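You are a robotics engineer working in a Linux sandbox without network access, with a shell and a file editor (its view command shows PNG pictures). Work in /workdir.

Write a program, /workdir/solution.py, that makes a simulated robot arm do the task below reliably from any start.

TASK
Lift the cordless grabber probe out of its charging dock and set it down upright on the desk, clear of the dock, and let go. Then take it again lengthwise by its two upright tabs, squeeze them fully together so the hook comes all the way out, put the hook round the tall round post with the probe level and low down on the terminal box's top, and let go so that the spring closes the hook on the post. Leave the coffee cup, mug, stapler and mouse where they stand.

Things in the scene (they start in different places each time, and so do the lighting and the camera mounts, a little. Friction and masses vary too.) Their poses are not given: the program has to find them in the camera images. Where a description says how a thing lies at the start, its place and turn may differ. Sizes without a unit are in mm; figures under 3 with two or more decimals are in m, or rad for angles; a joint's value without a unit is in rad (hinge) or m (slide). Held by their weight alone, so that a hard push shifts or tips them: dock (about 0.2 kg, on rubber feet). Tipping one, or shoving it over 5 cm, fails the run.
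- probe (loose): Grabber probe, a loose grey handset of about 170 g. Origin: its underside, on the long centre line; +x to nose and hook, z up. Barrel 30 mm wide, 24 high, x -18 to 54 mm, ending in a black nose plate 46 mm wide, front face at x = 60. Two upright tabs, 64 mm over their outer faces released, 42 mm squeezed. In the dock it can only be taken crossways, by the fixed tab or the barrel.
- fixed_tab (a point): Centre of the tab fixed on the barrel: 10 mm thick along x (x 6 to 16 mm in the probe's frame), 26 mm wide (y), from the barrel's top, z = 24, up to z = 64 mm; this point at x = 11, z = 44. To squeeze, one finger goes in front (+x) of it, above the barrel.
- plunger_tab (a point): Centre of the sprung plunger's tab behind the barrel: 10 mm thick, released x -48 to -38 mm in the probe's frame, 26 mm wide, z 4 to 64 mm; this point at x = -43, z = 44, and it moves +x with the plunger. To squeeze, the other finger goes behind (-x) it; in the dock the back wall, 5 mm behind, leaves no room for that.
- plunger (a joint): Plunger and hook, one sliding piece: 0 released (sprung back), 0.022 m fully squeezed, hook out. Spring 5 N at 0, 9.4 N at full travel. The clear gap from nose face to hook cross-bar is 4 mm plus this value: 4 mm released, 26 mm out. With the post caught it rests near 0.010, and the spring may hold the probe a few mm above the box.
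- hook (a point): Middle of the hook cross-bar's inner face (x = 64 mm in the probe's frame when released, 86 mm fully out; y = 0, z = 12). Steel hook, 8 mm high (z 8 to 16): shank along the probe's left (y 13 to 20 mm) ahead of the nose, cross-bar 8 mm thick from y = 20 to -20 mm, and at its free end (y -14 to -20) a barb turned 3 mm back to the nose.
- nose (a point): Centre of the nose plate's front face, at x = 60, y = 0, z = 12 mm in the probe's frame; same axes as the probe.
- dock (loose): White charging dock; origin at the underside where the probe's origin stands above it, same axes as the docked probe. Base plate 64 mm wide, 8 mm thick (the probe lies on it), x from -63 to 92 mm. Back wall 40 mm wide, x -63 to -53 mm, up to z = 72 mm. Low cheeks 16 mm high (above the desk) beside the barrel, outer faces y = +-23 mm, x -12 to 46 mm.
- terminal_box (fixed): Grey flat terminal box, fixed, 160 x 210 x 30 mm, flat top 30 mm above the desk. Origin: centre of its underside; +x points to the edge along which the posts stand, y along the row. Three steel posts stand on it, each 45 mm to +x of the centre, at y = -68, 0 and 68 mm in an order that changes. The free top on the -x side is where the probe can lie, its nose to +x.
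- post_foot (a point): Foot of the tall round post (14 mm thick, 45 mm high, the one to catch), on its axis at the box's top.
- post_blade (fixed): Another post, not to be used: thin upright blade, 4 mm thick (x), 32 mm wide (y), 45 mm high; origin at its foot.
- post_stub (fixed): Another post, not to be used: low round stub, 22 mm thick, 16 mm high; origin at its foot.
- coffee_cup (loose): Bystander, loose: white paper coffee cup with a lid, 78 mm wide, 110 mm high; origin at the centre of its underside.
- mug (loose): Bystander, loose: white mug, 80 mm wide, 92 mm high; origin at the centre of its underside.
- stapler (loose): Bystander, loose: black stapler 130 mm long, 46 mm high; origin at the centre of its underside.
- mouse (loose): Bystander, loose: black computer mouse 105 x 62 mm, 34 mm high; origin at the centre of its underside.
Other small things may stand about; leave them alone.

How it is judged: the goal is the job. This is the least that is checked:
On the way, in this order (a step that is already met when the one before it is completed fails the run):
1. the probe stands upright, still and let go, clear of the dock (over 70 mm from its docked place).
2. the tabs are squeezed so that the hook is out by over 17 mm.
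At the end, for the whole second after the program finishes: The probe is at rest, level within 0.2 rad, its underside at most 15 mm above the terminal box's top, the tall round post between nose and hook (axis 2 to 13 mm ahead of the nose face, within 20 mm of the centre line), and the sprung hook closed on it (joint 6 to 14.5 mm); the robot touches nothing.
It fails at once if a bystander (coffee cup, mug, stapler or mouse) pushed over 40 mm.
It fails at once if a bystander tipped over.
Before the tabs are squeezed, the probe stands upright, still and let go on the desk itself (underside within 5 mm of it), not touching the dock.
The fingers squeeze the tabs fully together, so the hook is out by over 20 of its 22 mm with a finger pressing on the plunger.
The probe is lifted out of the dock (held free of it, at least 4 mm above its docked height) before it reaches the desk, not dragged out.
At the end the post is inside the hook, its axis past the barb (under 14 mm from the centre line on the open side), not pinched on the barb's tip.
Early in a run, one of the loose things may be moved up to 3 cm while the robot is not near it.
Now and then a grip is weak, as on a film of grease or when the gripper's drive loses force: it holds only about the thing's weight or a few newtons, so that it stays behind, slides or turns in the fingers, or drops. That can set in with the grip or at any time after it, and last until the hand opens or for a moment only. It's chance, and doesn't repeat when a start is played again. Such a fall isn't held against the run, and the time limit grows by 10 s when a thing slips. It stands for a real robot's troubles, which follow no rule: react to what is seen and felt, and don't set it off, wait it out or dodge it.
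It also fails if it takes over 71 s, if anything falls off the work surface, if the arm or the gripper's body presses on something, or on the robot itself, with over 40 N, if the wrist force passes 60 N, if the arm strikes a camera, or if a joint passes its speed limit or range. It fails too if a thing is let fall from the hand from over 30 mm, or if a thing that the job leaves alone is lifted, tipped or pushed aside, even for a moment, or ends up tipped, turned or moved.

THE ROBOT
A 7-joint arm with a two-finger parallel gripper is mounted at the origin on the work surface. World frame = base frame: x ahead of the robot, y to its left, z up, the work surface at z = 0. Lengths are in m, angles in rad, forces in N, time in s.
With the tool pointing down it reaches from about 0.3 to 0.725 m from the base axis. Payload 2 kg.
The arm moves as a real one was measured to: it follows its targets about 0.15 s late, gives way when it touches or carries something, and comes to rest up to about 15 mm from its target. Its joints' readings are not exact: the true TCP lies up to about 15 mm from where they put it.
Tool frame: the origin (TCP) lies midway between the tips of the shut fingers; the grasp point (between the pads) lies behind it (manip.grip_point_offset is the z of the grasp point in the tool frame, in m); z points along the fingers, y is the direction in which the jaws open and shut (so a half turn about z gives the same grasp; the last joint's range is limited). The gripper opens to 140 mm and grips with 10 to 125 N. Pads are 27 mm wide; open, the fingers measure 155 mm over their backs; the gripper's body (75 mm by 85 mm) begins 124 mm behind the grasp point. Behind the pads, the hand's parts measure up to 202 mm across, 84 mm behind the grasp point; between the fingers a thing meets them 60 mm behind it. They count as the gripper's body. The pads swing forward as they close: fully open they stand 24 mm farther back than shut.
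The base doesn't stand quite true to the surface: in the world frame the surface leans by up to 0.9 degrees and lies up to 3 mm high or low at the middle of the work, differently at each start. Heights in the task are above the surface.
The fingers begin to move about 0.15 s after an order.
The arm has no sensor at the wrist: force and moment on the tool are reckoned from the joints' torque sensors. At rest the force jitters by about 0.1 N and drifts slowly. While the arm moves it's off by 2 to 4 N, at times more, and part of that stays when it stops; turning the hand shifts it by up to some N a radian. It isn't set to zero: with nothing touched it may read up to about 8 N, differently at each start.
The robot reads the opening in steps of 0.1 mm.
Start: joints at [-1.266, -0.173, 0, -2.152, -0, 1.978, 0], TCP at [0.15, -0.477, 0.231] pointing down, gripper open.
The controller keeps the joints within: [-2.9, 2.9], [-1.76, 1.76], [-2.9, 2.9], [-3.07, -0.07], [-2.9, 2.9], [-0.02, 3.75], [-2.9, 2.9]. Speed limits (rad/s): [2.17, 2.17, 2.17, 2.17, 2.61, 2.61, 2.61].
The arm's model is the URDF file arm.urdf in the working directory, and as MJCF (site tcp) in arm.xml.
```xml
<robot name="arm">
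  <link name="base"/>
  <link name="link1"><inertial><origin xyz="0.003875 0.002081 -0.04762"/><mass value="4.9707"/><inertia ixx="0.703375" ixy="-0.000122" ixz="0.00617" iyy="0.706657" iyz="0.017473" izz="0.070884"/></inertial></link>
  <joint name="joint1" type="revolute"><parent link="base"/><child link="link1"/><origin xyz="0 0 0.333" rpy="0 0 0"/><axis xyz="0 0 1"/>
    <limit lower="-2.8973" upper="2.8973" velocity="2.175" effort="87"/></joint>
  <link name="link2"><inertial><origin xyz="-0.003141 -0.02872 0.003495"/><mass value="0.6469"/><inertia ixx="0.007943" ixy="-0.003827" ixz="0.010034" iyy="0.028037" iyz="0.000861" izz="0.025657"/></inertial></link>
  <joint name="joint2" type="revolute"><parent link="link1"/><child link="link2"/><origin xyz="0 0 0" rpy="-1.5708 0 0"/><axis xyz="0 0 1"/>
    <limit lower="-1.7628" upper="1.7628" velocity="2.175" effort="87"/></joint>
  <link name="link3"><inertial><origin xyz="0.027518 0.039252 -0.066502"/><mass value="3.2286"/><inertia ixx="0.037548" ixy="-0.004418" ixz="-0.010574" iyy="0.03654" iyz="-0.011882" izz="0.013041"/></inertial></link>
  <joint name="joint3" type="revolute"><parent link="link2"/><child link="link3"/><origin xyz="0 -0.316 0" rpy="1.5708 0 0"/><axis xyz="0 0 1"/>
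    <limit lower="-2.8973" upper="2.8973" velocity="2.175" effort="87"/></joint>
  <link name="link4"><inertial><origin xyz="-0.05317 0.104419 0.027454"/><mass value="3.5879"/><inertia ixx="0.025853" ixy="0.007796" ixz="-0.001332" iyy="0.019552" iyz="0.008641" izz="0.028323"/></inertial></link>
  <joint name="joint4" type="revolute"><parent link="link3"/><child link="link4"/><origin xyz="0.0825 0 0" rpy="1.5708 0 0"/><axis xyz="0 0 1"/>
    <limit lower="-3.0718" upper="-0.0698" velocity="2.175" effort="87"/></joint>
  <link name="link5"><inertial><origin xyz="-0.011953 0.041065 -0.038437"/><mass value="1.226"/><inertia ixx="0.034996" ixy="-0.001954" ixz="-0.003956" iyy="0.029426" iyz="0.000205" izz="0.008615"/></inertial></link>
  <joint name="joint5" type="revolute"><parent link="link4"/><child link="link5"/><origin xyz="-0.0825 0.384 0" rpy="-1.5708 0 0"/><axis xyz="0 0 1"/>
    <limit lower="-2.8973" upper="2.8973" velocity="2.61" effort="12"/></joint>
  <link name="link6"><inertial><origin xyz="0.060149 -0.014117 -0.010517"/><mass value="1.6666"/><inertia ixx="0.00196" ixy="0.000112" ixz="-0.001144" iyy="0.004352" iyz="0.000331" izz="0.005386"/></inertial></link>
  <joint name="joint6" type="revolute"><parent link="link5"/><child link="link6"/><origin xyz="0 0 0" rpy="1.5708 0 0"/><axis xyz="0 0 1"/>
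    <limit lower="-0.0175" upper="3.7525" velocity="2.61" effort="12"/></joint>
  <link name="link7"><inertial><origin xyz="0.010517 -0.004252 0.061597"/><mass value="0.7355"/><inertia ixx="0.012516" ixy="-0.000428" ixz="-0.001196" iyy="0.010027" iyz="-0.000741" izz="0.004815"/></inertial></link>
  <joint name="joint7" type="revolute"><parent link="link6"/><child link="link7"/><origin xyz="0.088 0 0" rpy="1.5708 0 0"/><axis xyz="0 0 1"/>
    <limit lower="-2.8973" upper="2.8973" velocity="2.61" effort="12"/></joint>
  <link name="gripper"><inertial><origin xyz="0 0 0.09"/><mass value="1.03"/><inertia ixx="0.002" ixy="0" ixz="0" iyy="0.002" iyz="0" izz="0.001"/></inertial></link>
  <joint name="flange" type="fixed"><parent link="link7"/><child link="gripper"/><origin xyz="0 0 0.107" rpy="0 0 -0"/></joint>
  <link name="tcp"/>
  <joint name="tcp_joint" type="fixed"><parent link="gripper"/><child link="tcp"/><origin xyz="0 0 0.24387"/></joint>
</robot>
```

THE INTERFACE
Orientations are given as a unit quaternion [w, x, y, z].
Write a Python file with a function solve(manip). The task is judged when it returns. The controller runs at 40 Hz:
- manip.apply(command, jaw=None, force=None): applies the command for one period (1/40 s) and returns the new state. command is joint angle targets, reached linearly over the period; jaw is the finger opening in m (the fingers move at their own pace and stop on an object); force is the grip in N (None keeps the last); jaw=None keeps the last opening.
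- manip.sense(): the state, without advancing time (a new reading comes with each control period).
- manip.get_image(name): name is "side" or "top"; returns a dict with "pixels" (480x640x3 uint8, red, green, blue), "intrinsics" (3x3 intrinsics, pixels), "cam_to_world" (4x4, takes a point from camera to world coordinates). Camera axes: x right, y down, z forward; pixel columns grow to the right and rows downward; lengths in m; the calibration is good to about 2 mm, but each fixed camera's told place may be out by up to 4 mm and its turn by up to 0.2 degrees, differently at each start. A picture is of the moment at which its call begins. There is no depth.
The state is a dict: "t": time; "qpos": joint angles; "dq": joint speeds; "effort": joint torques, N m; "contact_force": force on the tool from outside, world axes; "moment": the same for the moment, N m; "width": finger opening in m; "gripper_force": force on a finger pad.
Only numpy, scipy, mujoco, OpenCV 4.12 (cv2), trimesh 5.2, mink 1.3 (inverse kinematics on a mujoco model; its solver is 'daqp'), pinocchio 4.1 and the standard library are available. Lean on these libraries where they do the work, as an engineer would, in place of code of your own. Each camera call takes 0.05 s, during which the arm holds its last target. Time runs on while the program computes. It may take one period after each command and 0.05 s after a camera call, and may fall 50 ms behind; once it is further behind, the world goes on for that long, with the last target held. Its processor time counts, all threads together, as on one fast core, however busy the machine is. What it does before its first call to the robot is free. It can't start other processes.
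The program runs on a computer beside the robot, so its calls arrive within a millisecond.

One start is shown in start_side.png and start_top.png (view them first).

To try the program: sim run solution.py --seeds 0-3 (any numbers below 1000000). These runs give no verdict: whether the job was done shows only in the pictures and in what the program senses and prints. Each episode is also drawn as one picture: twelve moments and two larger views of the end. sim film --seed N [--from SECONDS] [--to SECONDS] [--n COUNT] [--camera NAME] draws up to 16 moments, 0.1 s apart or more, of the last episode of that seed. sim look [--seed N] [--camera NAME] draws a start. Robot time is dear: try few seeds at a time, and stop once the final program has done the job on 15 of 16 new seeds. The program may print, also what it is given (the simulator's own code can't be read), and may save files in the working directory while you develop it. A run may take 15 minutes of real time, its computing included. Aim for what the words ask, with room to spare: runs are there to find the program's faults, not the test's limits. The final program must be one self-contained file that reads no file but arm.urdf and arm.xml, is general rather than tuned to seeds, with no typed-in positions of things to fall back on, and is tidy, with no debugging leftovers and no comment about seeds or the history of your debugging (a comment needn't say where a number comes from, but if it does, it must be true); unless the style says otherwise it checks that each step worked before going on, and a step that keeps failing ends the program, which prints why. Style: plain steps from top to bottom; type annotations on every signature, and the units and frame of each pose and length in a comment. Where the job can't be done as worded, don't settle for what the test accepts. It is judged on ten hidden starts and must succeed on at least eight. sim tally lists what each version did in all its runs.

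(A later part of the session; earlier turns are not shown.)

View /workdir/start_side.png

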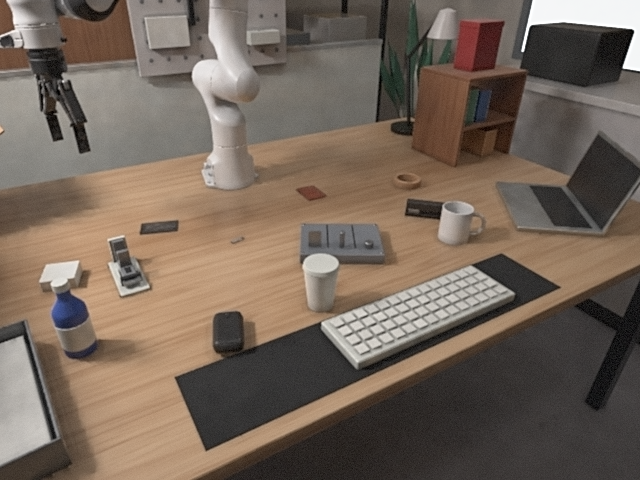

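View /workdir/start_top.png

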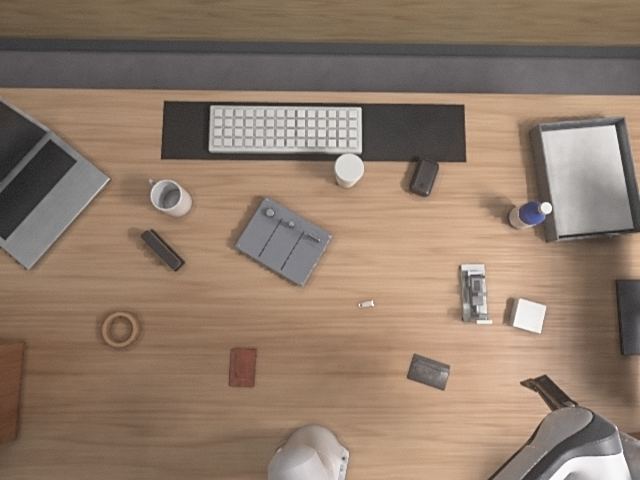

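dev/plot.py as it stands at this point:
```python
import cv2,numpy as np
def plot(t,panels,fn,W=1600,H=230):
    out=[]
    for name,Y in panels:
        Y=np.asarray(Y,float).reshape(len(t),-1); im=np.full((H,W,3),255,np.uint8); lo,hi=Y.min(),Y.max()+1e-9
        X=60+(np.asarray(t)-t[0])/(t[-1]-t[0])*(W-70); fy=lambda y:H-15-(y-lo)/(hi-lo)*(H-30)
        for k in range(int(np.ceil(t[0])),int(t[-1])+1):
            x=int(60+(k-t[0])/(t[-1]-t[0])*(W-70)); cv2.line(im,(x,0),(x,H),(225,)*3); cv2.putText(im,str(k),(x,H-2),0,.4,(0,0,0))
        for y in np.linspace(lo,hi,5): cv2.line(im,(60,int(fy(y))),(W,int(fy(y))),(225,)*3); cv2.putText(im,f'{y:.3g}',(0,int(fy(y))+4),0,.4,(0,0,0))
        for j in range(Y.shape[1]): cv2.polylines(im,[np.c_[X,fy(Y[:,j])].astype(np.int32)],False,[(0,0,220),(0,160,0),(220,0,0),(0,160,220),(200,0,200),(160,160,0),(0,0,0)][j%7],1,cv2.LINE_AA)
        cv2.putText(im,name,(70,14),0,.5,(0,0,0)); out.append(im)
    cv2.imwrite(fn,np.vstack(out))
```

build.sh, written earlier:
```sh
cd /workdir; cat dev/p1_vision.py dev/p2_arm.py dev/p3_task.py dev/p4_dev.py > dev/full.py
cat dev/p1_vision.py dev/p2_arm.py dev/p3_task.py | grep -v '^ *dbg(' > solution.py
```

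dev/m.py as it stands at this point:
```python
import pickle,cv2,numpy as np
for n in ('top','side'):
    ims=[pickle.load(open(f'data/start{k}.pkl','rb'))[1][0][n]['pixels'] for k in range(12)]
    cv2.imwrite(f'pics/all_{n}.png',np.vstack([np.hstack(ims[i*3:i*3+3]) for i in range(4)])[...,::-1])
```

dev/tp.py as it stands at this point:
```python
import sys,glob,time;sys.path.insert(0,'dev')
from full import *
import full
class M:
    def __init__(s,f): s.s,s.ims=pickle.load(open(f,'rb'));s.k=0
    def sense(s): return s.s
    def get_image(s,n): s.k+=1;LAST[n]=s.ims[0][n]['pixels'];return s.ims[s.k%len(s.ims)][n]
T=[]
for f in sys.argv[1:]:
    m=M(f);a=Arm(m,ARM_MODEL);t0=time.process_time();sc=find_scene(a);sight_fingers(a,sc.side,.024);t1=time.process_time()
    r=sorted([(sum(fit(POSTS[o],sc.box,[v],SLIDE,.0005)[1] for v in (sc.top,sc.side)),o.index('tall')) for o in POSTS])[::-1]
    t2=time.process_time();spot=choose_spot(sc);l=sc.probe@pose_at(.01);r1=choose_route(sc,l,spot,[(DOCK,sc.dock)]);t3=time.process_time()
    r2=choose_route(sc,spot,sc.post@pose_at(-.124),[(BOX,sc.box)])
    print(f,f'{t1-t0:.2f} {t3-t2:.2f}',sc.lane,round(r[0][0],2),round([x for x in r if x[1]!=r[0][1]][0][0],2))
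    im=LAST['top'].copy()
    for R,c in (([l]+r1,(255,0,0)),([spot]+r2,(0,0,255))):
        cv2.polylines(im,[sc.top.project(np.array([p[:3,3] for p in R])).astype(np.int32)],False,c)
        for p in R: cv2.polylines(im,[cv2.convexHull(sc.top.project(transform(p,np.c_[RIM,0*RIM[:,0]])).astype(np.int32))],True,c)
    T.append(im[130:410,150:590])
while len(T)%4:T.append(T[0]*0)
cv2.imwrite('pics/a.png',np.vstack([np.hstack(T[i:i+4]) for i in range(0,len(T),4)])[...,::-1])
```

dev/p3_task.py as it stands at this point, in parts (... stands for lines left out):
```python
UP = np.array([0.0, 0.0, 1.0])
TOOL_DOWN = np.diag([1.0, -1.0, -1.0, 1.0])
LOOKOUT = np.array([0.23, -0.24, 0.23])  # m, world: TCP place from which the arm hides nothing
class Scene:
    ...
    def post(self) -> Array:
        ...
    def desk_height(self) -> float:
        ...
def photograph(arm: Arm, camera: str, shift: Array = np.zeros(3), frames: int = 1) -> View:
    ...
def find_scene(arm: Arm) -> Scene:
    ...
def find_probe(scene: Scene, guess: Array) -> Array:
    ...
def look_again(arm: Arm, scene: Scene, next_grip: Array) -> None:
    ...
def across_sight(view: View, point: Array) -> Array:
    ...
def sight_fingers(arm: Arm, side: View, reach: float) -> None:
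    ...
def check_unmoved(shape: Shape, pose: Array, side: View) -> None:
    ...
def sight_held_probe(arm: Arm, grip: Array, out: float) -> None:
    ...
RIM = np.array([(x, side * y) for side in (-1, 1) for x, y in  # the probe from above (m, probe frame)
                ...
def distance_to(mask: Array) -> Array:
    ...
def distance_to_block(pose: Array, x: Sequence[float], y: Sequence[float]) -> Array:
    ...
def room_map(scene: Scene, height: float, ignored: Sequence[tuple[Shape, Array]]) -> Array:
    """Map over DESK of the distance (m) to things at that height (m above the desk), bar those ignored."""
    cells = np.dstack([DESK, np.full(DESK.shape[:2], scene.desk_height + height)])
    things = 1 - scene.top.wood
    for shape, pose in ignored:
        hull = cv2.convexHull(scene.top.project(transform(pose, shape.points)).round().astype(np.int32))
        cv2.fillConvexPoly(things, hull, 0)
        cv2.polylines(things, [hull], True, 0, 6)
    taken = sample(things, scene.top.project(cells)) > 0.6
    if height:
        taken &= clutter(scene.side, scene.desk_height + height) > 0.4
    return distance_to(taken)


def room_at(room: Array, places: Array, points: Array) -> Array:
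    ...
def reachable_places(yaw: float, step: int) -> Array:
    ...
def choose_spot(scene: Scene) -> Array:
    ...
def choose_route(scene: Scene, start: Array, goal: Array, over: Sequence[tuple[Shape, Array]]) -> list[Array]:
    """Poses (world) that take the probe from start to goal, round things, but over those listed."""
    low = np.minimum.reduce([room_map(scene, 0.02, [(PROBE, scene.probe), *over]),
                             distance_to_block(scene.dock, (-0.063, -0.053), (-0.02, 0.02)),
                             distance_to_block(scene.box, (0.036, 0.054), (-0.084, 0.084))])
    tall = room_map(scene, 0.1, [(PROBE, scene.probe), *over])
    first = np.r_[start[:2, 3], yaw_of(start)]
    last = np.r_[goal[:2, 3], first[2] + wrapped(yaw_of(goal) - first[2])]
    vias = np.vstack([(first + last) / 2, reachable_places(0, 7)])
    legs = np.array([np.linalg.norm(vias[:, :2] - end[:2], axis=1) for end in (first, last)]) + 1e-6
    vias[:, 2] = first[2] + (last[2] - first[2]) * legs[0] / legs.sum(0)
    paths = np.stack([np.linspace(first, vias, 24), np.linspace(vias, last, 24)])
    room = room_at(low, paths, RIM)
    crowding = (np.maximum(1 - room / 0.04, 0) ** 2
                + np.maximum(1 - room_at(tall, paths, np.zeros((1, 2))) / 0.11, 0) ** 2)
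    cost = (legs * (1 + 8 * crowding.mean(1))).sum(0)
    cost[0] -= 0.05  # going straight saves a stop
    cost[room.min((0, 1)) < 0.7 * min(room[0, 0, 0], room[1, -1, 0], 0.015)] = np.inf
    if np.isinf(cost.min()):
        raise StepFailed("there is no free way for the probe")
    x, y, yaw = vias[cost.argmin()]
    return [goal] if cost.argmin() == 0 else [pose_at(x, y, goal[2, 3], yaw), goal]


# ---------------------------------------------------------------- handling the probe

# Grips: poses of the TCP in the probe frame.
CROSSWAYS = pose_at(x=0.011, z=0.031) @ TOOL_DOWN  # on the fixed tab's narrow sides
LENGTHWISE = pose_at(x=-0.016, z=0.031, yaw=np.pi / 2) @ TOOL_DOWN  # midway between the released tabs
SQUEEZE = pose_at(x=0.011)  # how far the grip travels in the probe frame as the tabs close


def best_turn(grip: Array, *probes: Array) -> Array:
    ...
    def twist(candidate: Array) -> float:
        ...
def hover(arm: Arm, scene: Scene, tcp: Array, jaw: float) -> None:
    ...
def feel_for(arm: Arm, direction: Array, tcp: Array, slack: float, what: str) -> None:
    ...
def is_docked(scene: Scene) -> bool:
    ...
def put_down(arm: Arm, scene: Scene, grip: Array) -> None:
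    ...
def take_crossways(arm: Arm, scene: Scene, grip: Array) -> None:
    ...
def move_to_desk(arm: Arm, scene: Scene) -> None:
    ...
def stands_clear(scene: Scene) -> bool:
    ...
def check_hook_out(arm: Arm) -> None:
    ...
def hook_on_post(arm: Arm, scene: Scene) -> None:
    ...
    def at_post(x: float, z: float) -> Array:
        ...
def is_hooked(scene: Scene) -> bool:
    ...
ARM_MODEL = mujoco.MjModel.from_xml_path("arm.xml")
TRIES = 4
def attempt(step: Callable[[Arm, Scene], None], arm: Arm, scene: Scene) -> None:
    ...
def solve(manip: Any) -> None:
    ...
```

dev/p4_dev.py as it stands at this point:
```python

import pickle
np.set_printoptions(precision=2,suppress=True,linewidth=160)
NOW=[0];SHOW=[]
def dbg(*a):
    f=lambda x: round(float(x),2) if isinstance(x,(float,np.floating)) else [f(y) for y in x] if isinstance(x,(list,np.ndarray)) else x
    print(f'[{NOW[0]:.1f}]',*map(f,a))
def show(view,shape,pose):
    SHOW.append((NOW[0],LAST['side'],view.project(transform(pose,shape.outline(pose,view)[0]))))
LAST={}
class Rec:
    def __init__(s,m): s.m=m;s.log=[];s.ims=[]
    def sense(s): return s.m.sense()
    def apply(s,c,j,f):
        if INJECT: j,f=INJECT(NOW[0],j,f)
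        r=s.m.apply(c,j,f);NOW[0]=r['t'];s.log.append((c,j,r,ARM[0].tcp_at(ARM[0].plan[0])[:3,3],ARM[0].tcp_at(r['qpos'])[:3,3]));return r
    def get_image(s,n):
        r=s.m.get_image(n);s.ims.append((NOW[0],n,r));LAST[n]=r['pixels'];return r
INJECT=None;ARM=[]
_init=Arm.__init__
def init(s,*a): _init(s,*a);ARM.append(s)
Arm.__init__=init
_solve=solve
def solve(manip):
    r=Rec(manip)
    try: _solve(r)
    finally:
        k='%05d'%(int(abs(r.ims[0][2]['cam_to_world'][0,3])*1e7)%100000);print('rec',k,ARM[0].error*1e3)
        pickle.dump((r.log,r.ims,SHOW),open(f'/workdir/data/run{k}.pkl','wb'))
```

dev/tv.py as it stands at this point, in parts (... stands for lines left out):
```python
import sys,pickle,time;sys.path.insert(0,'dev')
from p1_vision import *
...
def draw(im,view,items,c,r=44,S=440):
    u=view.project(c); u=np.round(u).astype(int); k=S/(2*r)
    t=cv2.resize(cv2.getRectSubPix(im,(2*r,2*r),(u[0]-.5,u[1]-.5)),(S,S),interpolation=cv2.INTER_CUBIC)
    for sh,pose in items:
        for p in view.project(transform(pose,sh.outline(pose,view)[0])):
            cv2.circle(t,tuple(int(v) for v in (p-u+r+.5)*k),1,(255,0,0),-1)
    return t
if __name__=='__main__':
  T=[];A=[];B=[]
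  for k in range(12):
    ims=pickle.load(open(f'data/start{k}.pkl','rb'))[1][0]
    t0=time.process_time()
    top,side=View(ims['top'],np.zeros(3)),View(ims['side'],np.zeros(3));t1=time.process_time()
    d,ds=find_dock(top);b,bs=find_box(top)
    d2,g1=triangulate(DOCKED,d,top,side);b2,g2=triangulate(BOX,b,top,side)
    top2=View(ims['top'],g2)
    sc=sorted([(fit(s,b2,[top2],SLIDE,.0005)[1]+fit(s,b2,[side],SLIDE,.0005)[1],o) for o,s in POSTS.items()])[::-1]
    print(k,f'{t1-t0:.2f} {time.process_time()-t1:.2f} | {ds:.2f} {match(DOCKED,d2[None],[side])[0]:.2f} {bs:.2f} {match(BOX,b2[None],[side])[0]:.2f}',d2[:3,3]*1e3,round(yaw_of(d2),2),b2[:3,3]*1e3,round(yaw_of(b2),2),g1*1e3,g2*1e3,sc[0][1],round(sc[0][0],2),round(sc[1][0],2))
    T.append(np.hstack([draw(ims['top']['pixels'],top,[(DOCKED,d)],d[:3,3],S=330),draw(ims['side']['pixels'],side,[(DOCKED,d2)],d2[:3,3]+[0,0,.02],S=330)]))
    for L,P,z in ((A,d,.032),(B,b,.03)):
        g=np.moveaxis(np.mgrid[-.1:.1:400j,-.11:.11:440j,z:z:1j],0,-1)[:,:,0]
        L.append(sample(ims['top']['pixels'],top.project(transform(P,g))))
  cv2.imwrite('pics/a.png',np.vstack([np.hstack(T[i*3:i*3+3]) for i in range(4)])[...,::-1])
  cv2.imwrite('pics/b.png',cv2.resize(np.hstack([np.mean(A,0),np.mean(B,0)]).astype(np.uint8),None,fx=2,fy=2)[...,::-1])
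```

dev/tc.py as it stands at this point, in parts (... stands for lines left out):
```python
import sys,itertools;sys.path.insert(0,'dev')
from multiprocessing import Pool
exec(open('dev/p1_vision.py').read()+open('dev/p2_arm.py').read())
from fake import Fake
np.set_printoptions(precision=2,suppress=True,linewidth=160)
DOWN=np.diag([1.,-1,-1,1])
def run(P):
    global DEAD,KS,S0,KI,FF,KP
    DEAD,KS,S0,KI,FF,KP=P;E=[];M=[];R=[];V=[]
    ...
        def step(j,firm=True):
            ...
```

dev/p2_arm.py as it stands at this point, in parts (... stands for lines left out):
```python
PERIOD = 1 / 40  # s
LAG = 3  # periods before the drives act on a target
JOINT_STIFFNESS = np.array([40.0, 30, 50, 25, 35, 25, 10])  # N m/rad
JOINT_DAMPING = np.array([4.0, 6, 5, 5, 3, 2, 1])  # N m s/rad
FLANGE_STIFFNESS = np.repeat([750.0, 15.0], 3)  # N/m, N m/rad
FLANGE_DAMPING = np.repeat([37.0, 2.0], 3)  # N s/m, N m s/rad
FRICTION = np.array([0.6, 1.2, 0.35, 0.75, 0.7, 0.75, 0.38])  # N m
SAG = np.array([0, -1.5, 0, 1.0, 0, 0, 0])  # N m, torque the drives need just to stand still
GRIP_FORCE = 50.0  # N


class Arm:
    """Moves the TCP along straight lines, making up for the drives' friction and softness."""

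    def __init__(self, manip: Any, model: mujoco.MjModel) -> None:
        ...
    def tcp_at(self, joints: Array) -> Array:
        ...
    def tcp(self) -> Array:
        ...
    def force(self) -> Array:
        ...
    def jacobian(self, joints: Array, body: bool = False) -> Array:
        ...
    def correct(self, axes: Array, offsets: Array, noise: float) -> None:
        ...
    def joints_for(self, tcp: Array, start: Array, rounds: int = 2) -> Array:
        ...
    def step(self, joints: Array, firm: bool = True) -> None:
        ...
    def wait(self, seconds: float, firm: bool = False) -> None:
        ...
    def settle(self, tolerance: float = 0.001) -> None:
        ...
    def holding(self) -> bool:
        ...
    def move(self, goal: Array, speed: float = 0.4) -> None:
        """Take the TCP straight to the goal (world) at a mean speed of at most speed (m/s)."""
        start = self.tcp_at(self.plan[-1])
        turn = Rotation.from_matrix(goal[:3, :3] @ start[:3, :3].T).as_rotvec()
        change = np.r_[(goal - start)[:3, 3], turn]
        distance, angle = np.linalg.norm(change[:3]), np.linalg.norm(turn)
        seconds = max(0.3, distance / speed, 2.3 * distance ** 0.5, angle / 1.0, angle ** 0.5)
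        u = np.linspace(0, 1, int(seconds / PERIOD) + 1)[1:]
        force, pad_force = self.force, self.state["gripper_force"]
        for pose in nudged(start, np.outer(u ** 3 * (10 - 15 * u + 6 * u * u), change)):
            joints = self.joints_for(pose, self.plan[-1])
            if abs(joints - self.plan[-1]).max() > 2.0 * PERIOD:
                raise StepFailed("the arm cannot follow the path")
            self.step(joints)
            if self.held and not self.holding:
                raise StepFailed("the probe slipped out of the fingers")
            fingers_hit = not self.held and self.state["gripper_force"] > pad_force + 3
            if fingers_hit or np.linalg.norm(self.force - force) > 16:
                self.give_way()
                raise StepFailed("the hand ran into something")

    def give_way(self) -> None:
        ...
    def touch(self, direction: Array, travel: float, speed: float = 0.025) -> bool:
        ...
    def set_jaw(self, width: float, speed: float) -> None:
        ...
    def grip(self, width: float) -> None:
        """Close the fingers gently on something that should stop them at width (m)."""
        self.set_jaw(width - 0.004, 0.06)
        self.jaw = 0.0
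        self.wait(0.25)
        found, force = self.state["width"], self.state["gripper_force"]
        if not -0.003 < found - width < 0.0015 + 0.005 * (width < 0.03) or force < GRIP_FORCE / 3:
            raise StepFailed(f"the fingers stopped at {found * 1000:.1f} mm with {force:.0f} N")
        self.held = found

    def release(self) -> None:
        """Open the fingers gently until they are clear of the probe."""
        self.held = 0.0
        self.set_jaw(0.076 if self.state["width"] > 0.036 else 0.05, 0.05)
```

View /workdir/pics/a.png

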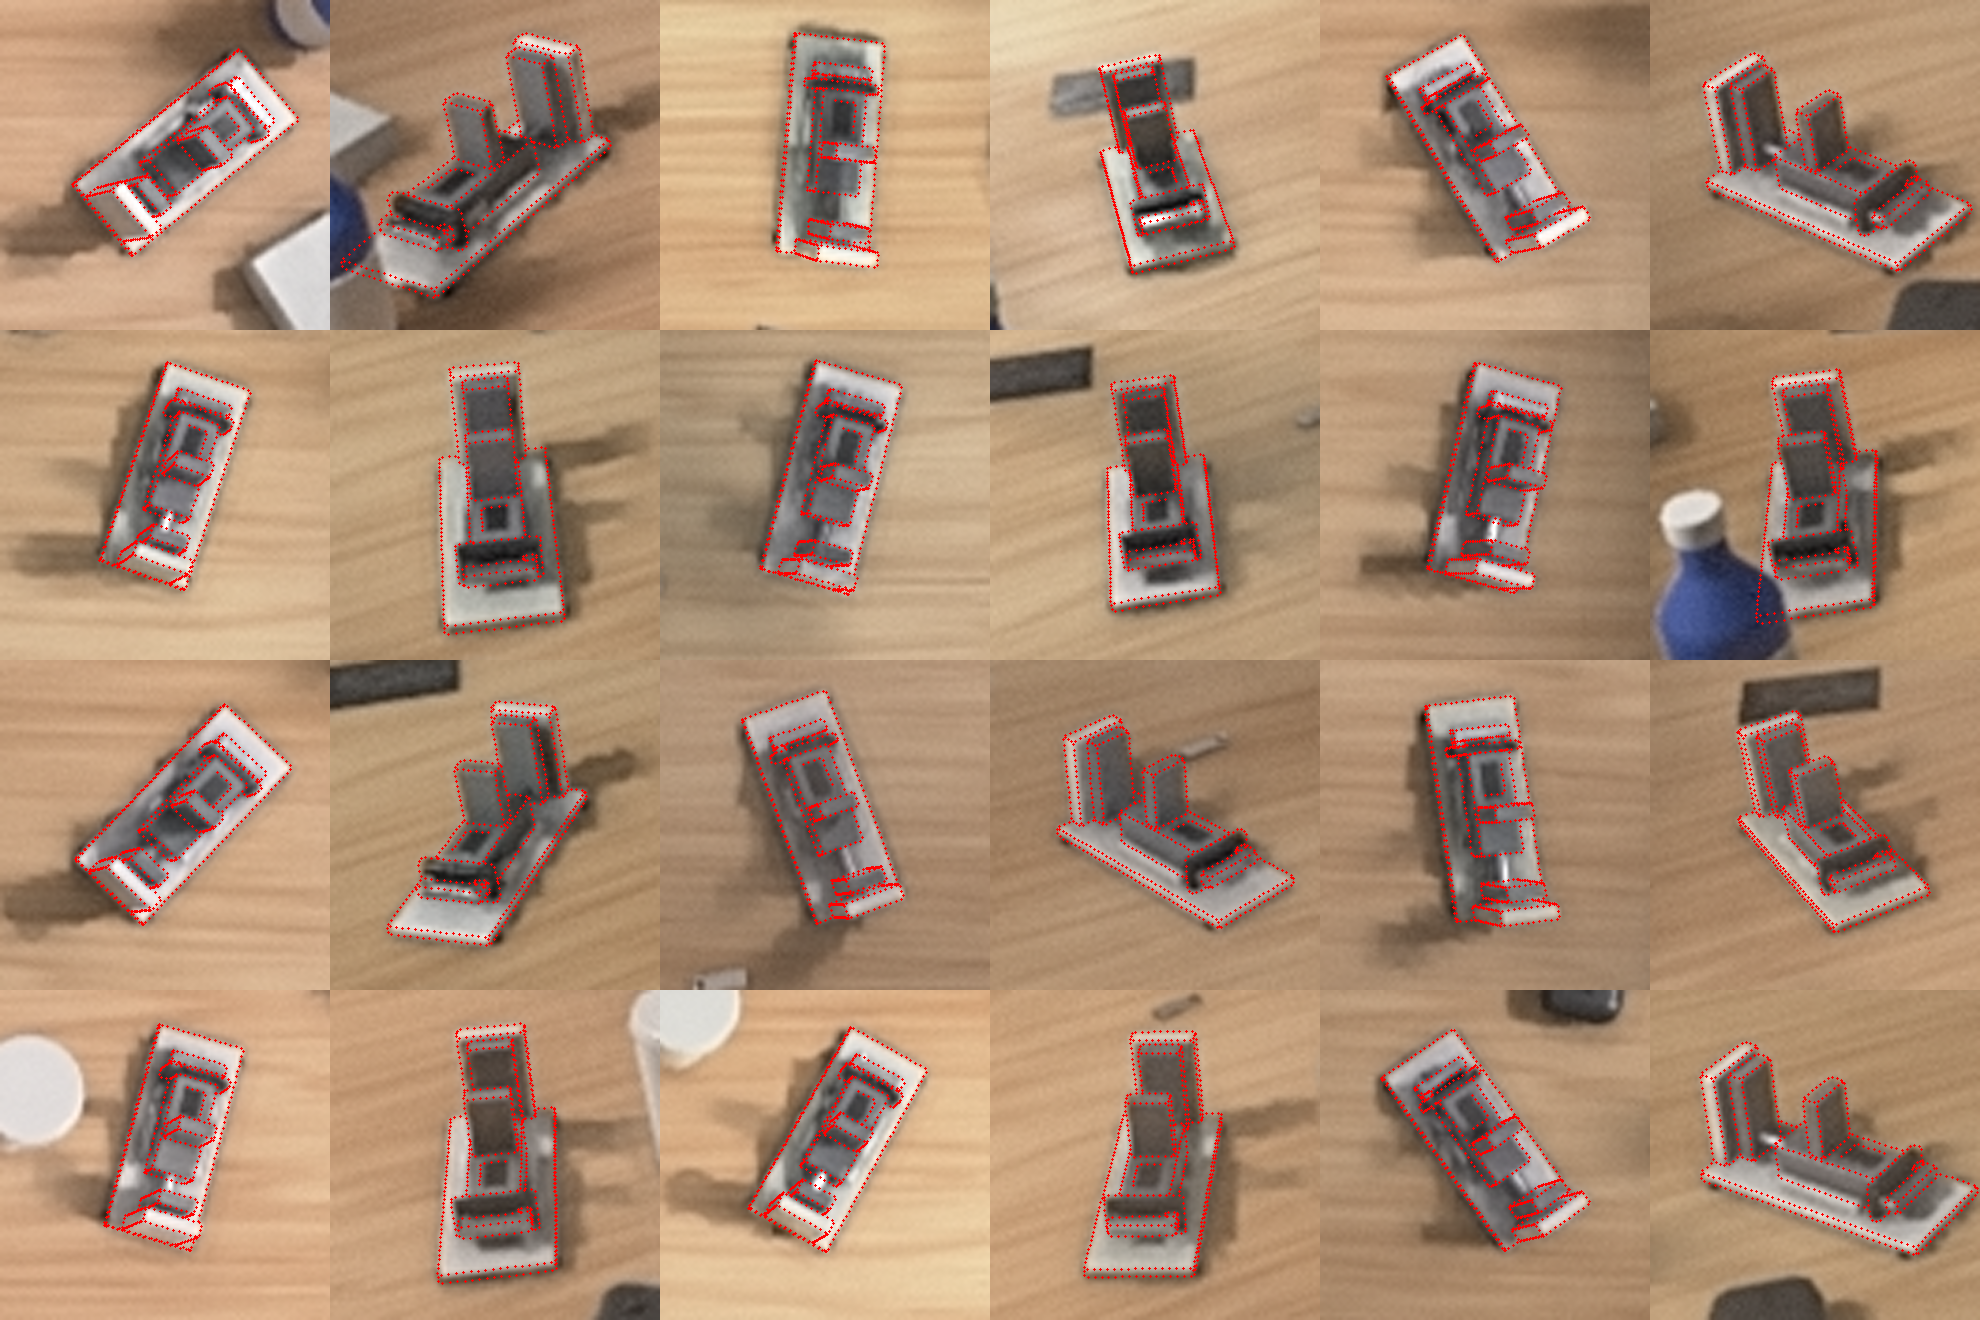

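```bash
cd /workdir; cat > dev/tm.py <<'E'
import sys;sys.path.insert(0,'dev')
exec(open('dev/tp.py').read().split('T=[]')[0])
T=[]
for k in (0,1,5,9):
    m=M(f'data/start{k}.pkl');a=Arm(m,ARM_MODEL);sc=find_scene(a)
    T.append(np.hstack([cv2.resize(np.clip(room_map(sc,h,[(PROBE,sc.probe),(DOCK,sc.dock)])[::-1,::-1]*3000+0,0,255).astype(np.uint8),None,fx=2,fy=2,interpolation=0) for h in (0,.02,.1)]))
cv2.imwrite('pics/a.png',np.vstack(T))
E
python3 dev/tm.py
```

View /workdir/pics/a.png

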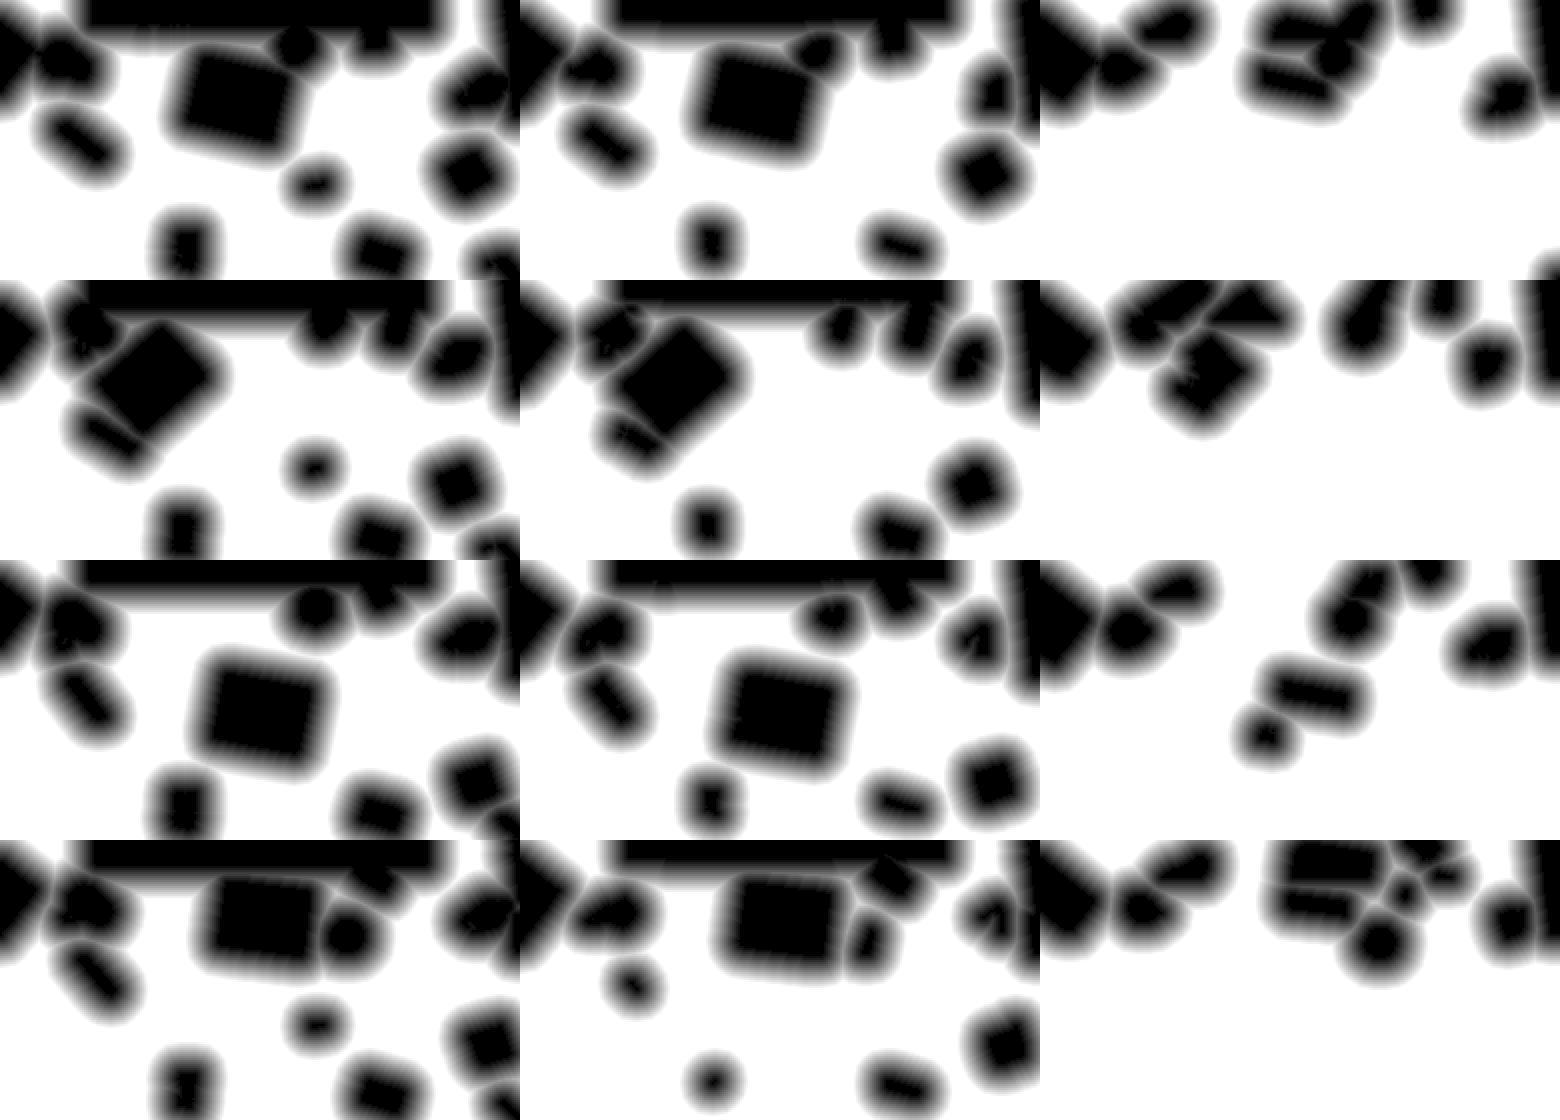

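```bash
cd /workdir; python3 - <<'E'
s=open('dev/p3_task.py').read()
s=s.replace('''    if height:
        taken &= clutter(scene.side, scene.desk_height + height) > 0.4
    return distance_to(taken)
''','''    if height:  # Wood seen behind a point from the side rules it out; low down, trust that only for small things.
        bulky = cv2.morphologyEx(np.uint8(taken), cv2.MORPH_OPEN, np.ones((5, 5))) > 0
        taken &= (clutter(scene.side, scene.desk_height + height) > 0.3) | (bulky & (height < 0.05))
    return distance_to(taken)
''')
a=s.index("    first = np.r_[start[:2, 3]");b=s.index("# ---------------------------------------------------------------- handling")
s=s[:a]+'''    first = np.r_[start[:2, 3], yaw_of(start)]
    last = np.r_[goal[:2, 3], first[2] + wrapped(yaw_of(goal) - first[2])]

    # Each candidate has four corners: the start, perhaps a step aside, perhaps a detour, and the goal.
    detours, candidates = reachable_places(0, 8), []
    for aside in (0.0, -0.05, 0.05):
        second = first + np.r_[aside * start[:2, 1], 0]
        before, after = (np.linalg.norm(detours[:, :2] - end[:2], axis=1) for end in (second, last))
        detours[:, 2] = first[2] + (last[2] - first[2]) * before / (before + after)
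        candidates += [(first, second, third, last) for third in (second, *detours)]
    corners = np.array(candidates)
    lengths = np.linalg.norm(np.diff(corners[..., :2], axis=1), axis=2)
    paths = np.linspace(corners[:, :-1], corners[:, 1:], 20)
    room = np.array([room_at(low, places, RIM) for places in paths])
    headroom = np.array([room_at(tall, places, np.zeros((1, 2))) for places in paths])
    crowding = np.maximum(1 - room / 0.045, 0) ** 2 + np.maximum(1 - headroom / 0.11, 0) ** 2
    cost = (lengths * (1 + 8 * crowding.mean(0)) + 0.08 * (lengths > 0)).sum(1)
    tightest = room.min((0, 2))
    cost += 100 * np.maximum(0.015 - tightest, 0)
    best = cost.argmin()
    if tightest[best] < 0.3 * min(room[0, 0, 0], room[-1, 0, -1], 0.015):
        raise StepFailed("there is no free way for the probe")
    return [pose_at(x, y, goal[2, 3], yaw) for x, y, yaw in corners[best, 1:][lengths[best] > 0]]


'''+s[b:]
open('dev/p3_task.py','w').write(s)
E
sh dev/build.sh; python3 dev/tp.py data/start{0..11}.pkl
```

View /workdir/pics/a.png

```text
[0.0] fingers 0.54 [4.45, -3.79]
data/start0.pkl 1.05 0.07 0.0 0.49 0.26
[0.0] fingers 0.51 [5.09, -6.98]
data/start1.pkl 1.01 0.08 -0.068 0.7 0.44
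[0.0] fingers 0.52 [1.46, -6.53]
data/start2.pkl 1.00 0.07 -0.068 0.69 0.45
[0.0] fingers 0.55 [8.37, -7.82]
data/start3.pkl 0.99 0.08 0.068 0.71 0.38
[0.0] fingers 0.52 [2.83, -6.31]
data/start4.pkl 0.96 0.10 0.0 0.64 0.38
[0.0] fingers 0.53 [5.28, -13.58]
data/start5.pkl 0.95 0.08 0.0 0.52 0.37
[0.0] fingers 0.51 [2.84, -5.84]
data/start6.pkl 1.00 0.07 0.068 0.74 0.41
[0.0] fingers 0.5 [8.46, -9.04]
data/start7.pkl 1.03 0.09 0.0 0.53 0.36
[0.0] fingers 0.48 [2.26, -4.76]
data/start8.pkl 1.03 0.07 0.0 0.6 0.45
[0.0] fingers 0.49 [1.9, -7.54]
data/start9.pkl 1.09 0.07 -0.068 0.63 0.35
[0.0] fingers 0.49 [1.29, -3.93]
data/start10.pkl 1.08 0.06 0.068 0.66 0.38
[0.0] fingers 0.52 [7.07, -3.21]
data/start11.pkl 1.05 0.08 0.0 0.59 0.41
```

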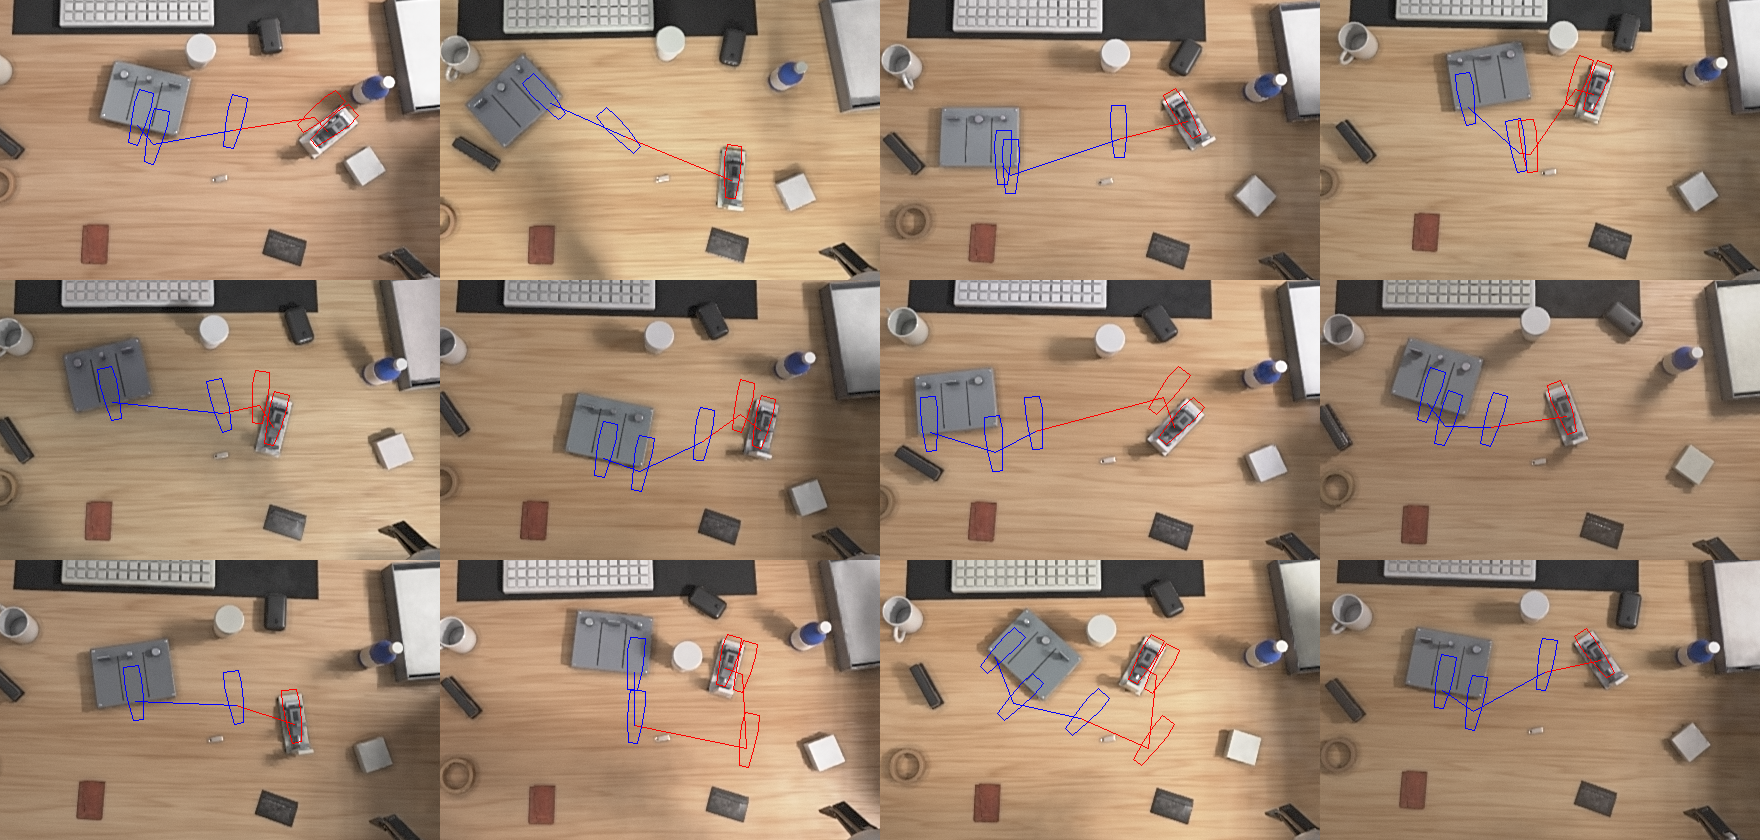

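```bash
cd /workdir; sim run dev/full.py --seeds 0-0
cat > dev/sh.py <<'E'
import pickle,sys,cv2,numpy as np
sys.path.insert(0,'dev')
from plot import plot
rows=[]
for k in sys.argv[1:]:
    log,ims,S=pickle.load(open(f'data/run{k}.pkl','rb'))
    for t,im,P in S[1:]:
        u=np.round((P.min(0)+P.max(0))/2);r=36;Z=300
        c=cv2.resize(cv2.getRectSubPix(im,(2*r,2*r),(u[0]-.5,u[1]-.5)),(Z,Z),interpolation=cv2.INTER_CUBIC)
        for p in P: cv2.circle(c,tuple(int(v) for v in (p-u+r+.5)*Z/2/r),0,(255,0,0),-1)
        cv2.putText(c,f'{k} {t:.1f}',(2,12),0,.45,(255,255,0));rows.append(c)
while len(rows)%7: rows.append(rows[0]*0)
cv2.imwrite('pics/a.png',np.vstack([np.hstack(rows[i:i+7]) for i in range(0,len(rows),7)])[...,::-1])
g=lambda n:[l[2][n] for l in log]
plot(g('t'),[('p',[l[4] for l in log]),('err mm',np.clip([(l[4]-l[3])*1e3 for l in log],-10,10)),('F',g('contact_force')),('w',np.clip(g('width'),0,.09)),('gf',g('gripper_force'))],'pics/b.png',W=2000)
E
```

```text
seed 0: ran (10.17 s, 0.17 s of it while the program computed)
  peaks (forces smoothed over 0.04 s; joint_speed as a share of its limit): {'wrist_N': 4.61, 'joint_speed': 0.78}
  printed:
    [0.0] fingers 0.54 [4.38, -3.83]
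    [0.0] route [[542.87, -399.16, 37.32], [510.0, -180.0, 37.32]]
    [2.7] unmoved 0.39 0.4 [-1.27, 0.21, 0.0]
    [2.7] fingers 0.48 [3.05, -1.81]
    [3.9] feel the fixed tab True -0.04
    7.3 s, move_to_desk: the fingers stopped at 25.7 mm with 7 N
    8.9 s, giving up: the arm cannot follow the path
    rec 70247 [ 3.7   2.25  3.92 -1.    1.31 -0.27 -0.    1.59  2.35 -1.16]
seed 0 drawn, picture: /workdir/pics/film_14_0.png
1 run
```

```bash
cd /workdir; python3 dev/sh.py 70247
```

View /workdir/pics/b.png

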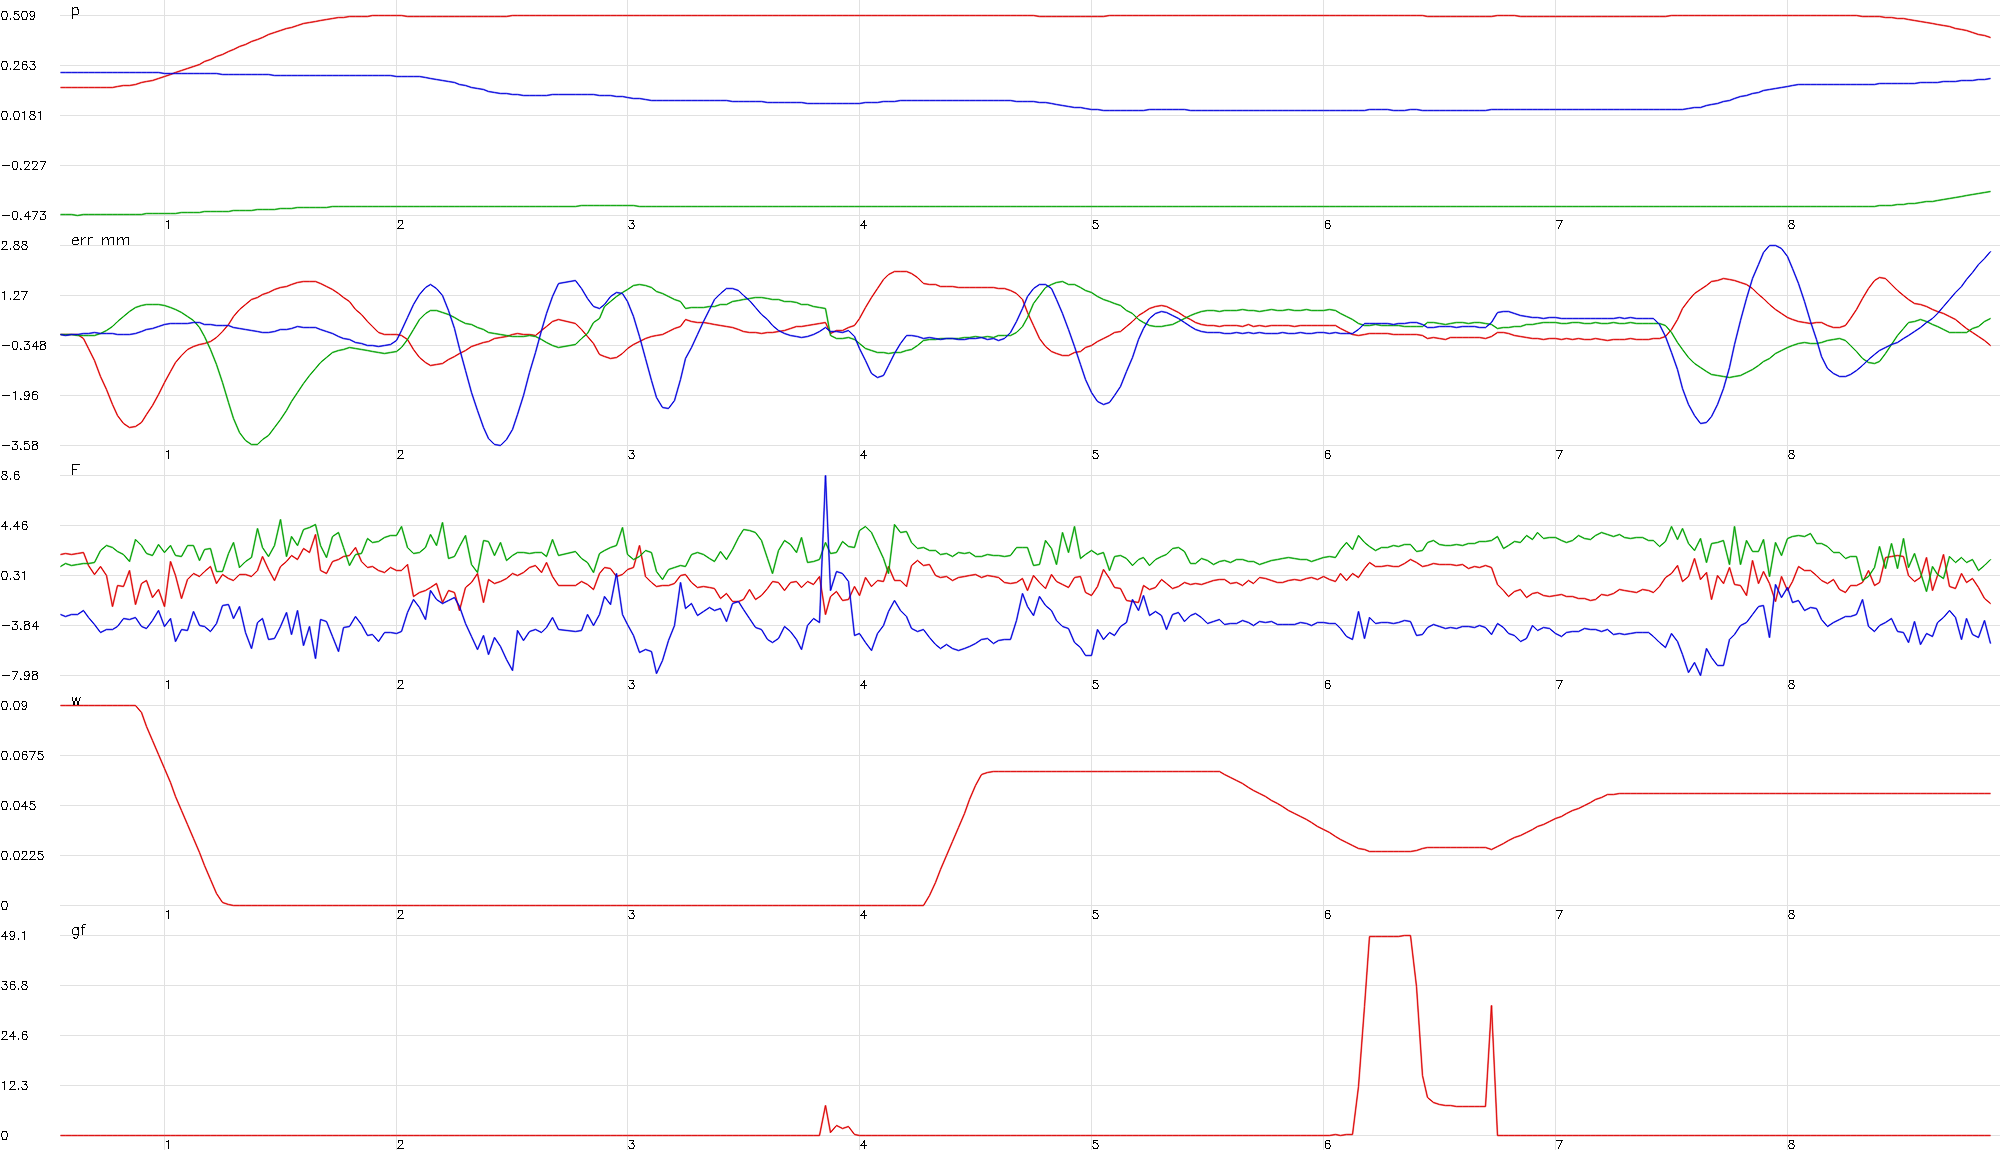

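```bash
cd /workdir; python3 - <<'E'
s=open('dev/p2_arm.py').read()
s=s.replace('''        seconds = max(0.3, distance / speed, 2.3 * distance ** 0.5, angle / 1.0, angle ** 0.5)
''','''        swing = abs(self.joints_for(goal, self.plan[-1], rounds=12) - self.plan[-1]).max()
        seconds = max(0.35, distance / speed, 2.5 * distance ** 0.5, max(angle, swing) / 0.8, angle ** 0.5)
''')
s=s.replace('''            joints = self.joints_for(pose, self.plan[-1])
            if abs(joints - self.plan[-1]).max() > 2.0 * PERIOD:
                raise StepFailed("the arm cannot follow the path")
            self.step(joints)
''','''            joints = self.joints_for(pose, self.plan[-1])
            periods = int(abs(joints - self.plan[-1]).max() / (TOP_SPEED * PERIOD)) + 1
            for between in np.linspace(self.plan[-1], joints, periods + 1)[1:]:
                self.step(between)
''')
s=s.replace("GRIP_FORCE = 50.0  # N","TOP_SPEED = 1.8  # rad/s, for any joint\nGRIP_FORCE = 50.0  # N")
a=s.index("        self.set_jaw(width - 0.004");b=s.index("    def release")
s=s[:a]+'''        opening = self.jaw
        for _ in range(2):
            self.set_jaw(width - 0.006, 0.06)
            self.jaw = 0.0
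            self.wait(0.15)
            found, force = self.state["width"], self.state["gripper_force"]
            if -0.004 < found - width < 0.003 and force > GRIP_FORCE / 2:
                self.held = found
                return
            print(f"{self.state['t']:.1f} s: poor grip, {found * 1000:.1f} mm with {force:.0f} N")
            self.set_jaw(opening, 0.08)
        raise StepFailed("the fingers get no firm grip")

'''+s[b:]
open('dev/p2_arm.py','w').write(s)
E
sh dev/build.sh; sim run dev/full.py --seeds 0-1
```

```text
seed 0: ran (35.28 s, 1.32 s of it while the program computed)
  peaks (forces smoothed over 0.04 s; joint_speed as a share of its limit): {'wrist_N': 7.7, 'joint_speed': 0.58}
  printed:
    [0.0] fingers 0.54 [4.38, -3.83]
    [0.0] route [[542.87, -399.16, 37.32], [510.0, -180.0, 37.32]]
    [2.9] unmoved 0.39 0.4 [-1.27, 0.21, 0.0]
    [2.9] fingers 0.49 [3.18, -2.08]
    [4.1] feel the fixed tab True -0.04
    [7.3] held 0.29 0.27 0.28 1.33 [2.01, -1.91]
    [14.9] find_probe [0.41, 0.09] [-1.2, -0.88, 0.12]
    [14.9] wide [0.41, 0.09, 0.41, 0.41, 0.4, 0.19] [-0.38, -0.64, -0.34] 0.02
    [14.9] route [[470.0, 30.0, 56.83], [519.85, 72.08, 56.83]]
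    [17.9] unmoved 0.38 0.38 [1.95, -0.59, 0.0]
    [17.9] fingers 0.61 [-0.1, 2.62]
    [20.8] held 0.45 0.45 0.45 0.56 [0.88, -1.36]
    [24.0] feel the post True -1.91
    [24.9] feel the box's top True 2.03
    [26.7] held 0.43 0.42 0.43 1.22 [-0.46, -0.46]
    [29.8] feel the box's top beside the post True 0.1
    [33.4] find_probe [0.22, 0.09] [0.52, -0.32, -1.26]
    [33.4] wide [0.22, 0.09, 0.12, 0.24, 0.11, 0.24] [2.97, 0.42, -2.34] 0.07
    [33.4] hooked 63.96 0.68 -1.57 0.07
    33.4 s: the probe is hooked on the post
    rec 70247 [ 5.36  4.07  6.14 -0.47  0.66  0.31 -0.    0.16  2.02 -1.84]
seed 1: ran (34.25 s, 1.12 s of it while the program computed)
  peaks (forces smoothed over 0.04 s; joint_speed as a share of its limit): {'wrist_N': 8.28, 'joint_speed': 0.58}
  printed:
    [0.0] fingers 0.51 [5.0, -7.02]
    [0.0] route [[480.0, -60.0, 33.33]]
    [2.8] unmoved 0.36 0.37 [1.87, -0.4, 0.0]
    [2.8] fingers 0.44 [2.06, -2.1]
    [3.9] feel the fixed tab True 2.27
    [7.3] held 0.34 0.33 0.34 2.41 [1.74, -1.62]
    [14.2] find_probe [0.36, 0.07] [-3.03, 4.92, -2.14]
    [14.2] wide [0.36, 0.07, 0.36, 0.36, 0.36, 0.36] [-2.74, 4.56, -1.89] 0.02
    [14.2] route [[580.76, 159.98, 44.33]]
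    [17.1] unmoved 0.3 0.3 [-0.06, 0.04, 0.0]
    [17.1] fingers 0.59 [0.38, 4.04]
    [19.9] held 0.33 0.31 0.31 5.13 [-1.42, -1.24]
    [22.7] feel the post True -1.6
    [23.6] feel the box's top True 3.81
    [25.4] held 0.21 0.23 0.23 10.95 [0.48, 2.28]
    [28.6] feel the box's top beside the post True 0.08
    [32.4] find_probe [0.18, 0.07] [1.34, -2.29, -1.91]
    [32.4] wide [0.18, 0.07, 0.14, 0.19, 0.12, 0.12] [1.19, -2.92, -1.29] 0.02
    32.4 s, giving up: the probe is not to be seen
    rec 67782 [ 6.5   5.71  7.26 -0.9   1.08 -1.58  0.   -5.17  2.52 -7.45]
seed 0 drawn, picture: /workdir/pics/film_16_0.png
seed 1 drawn, picture: /workdir/pics/film_16_1.png
2 run
```

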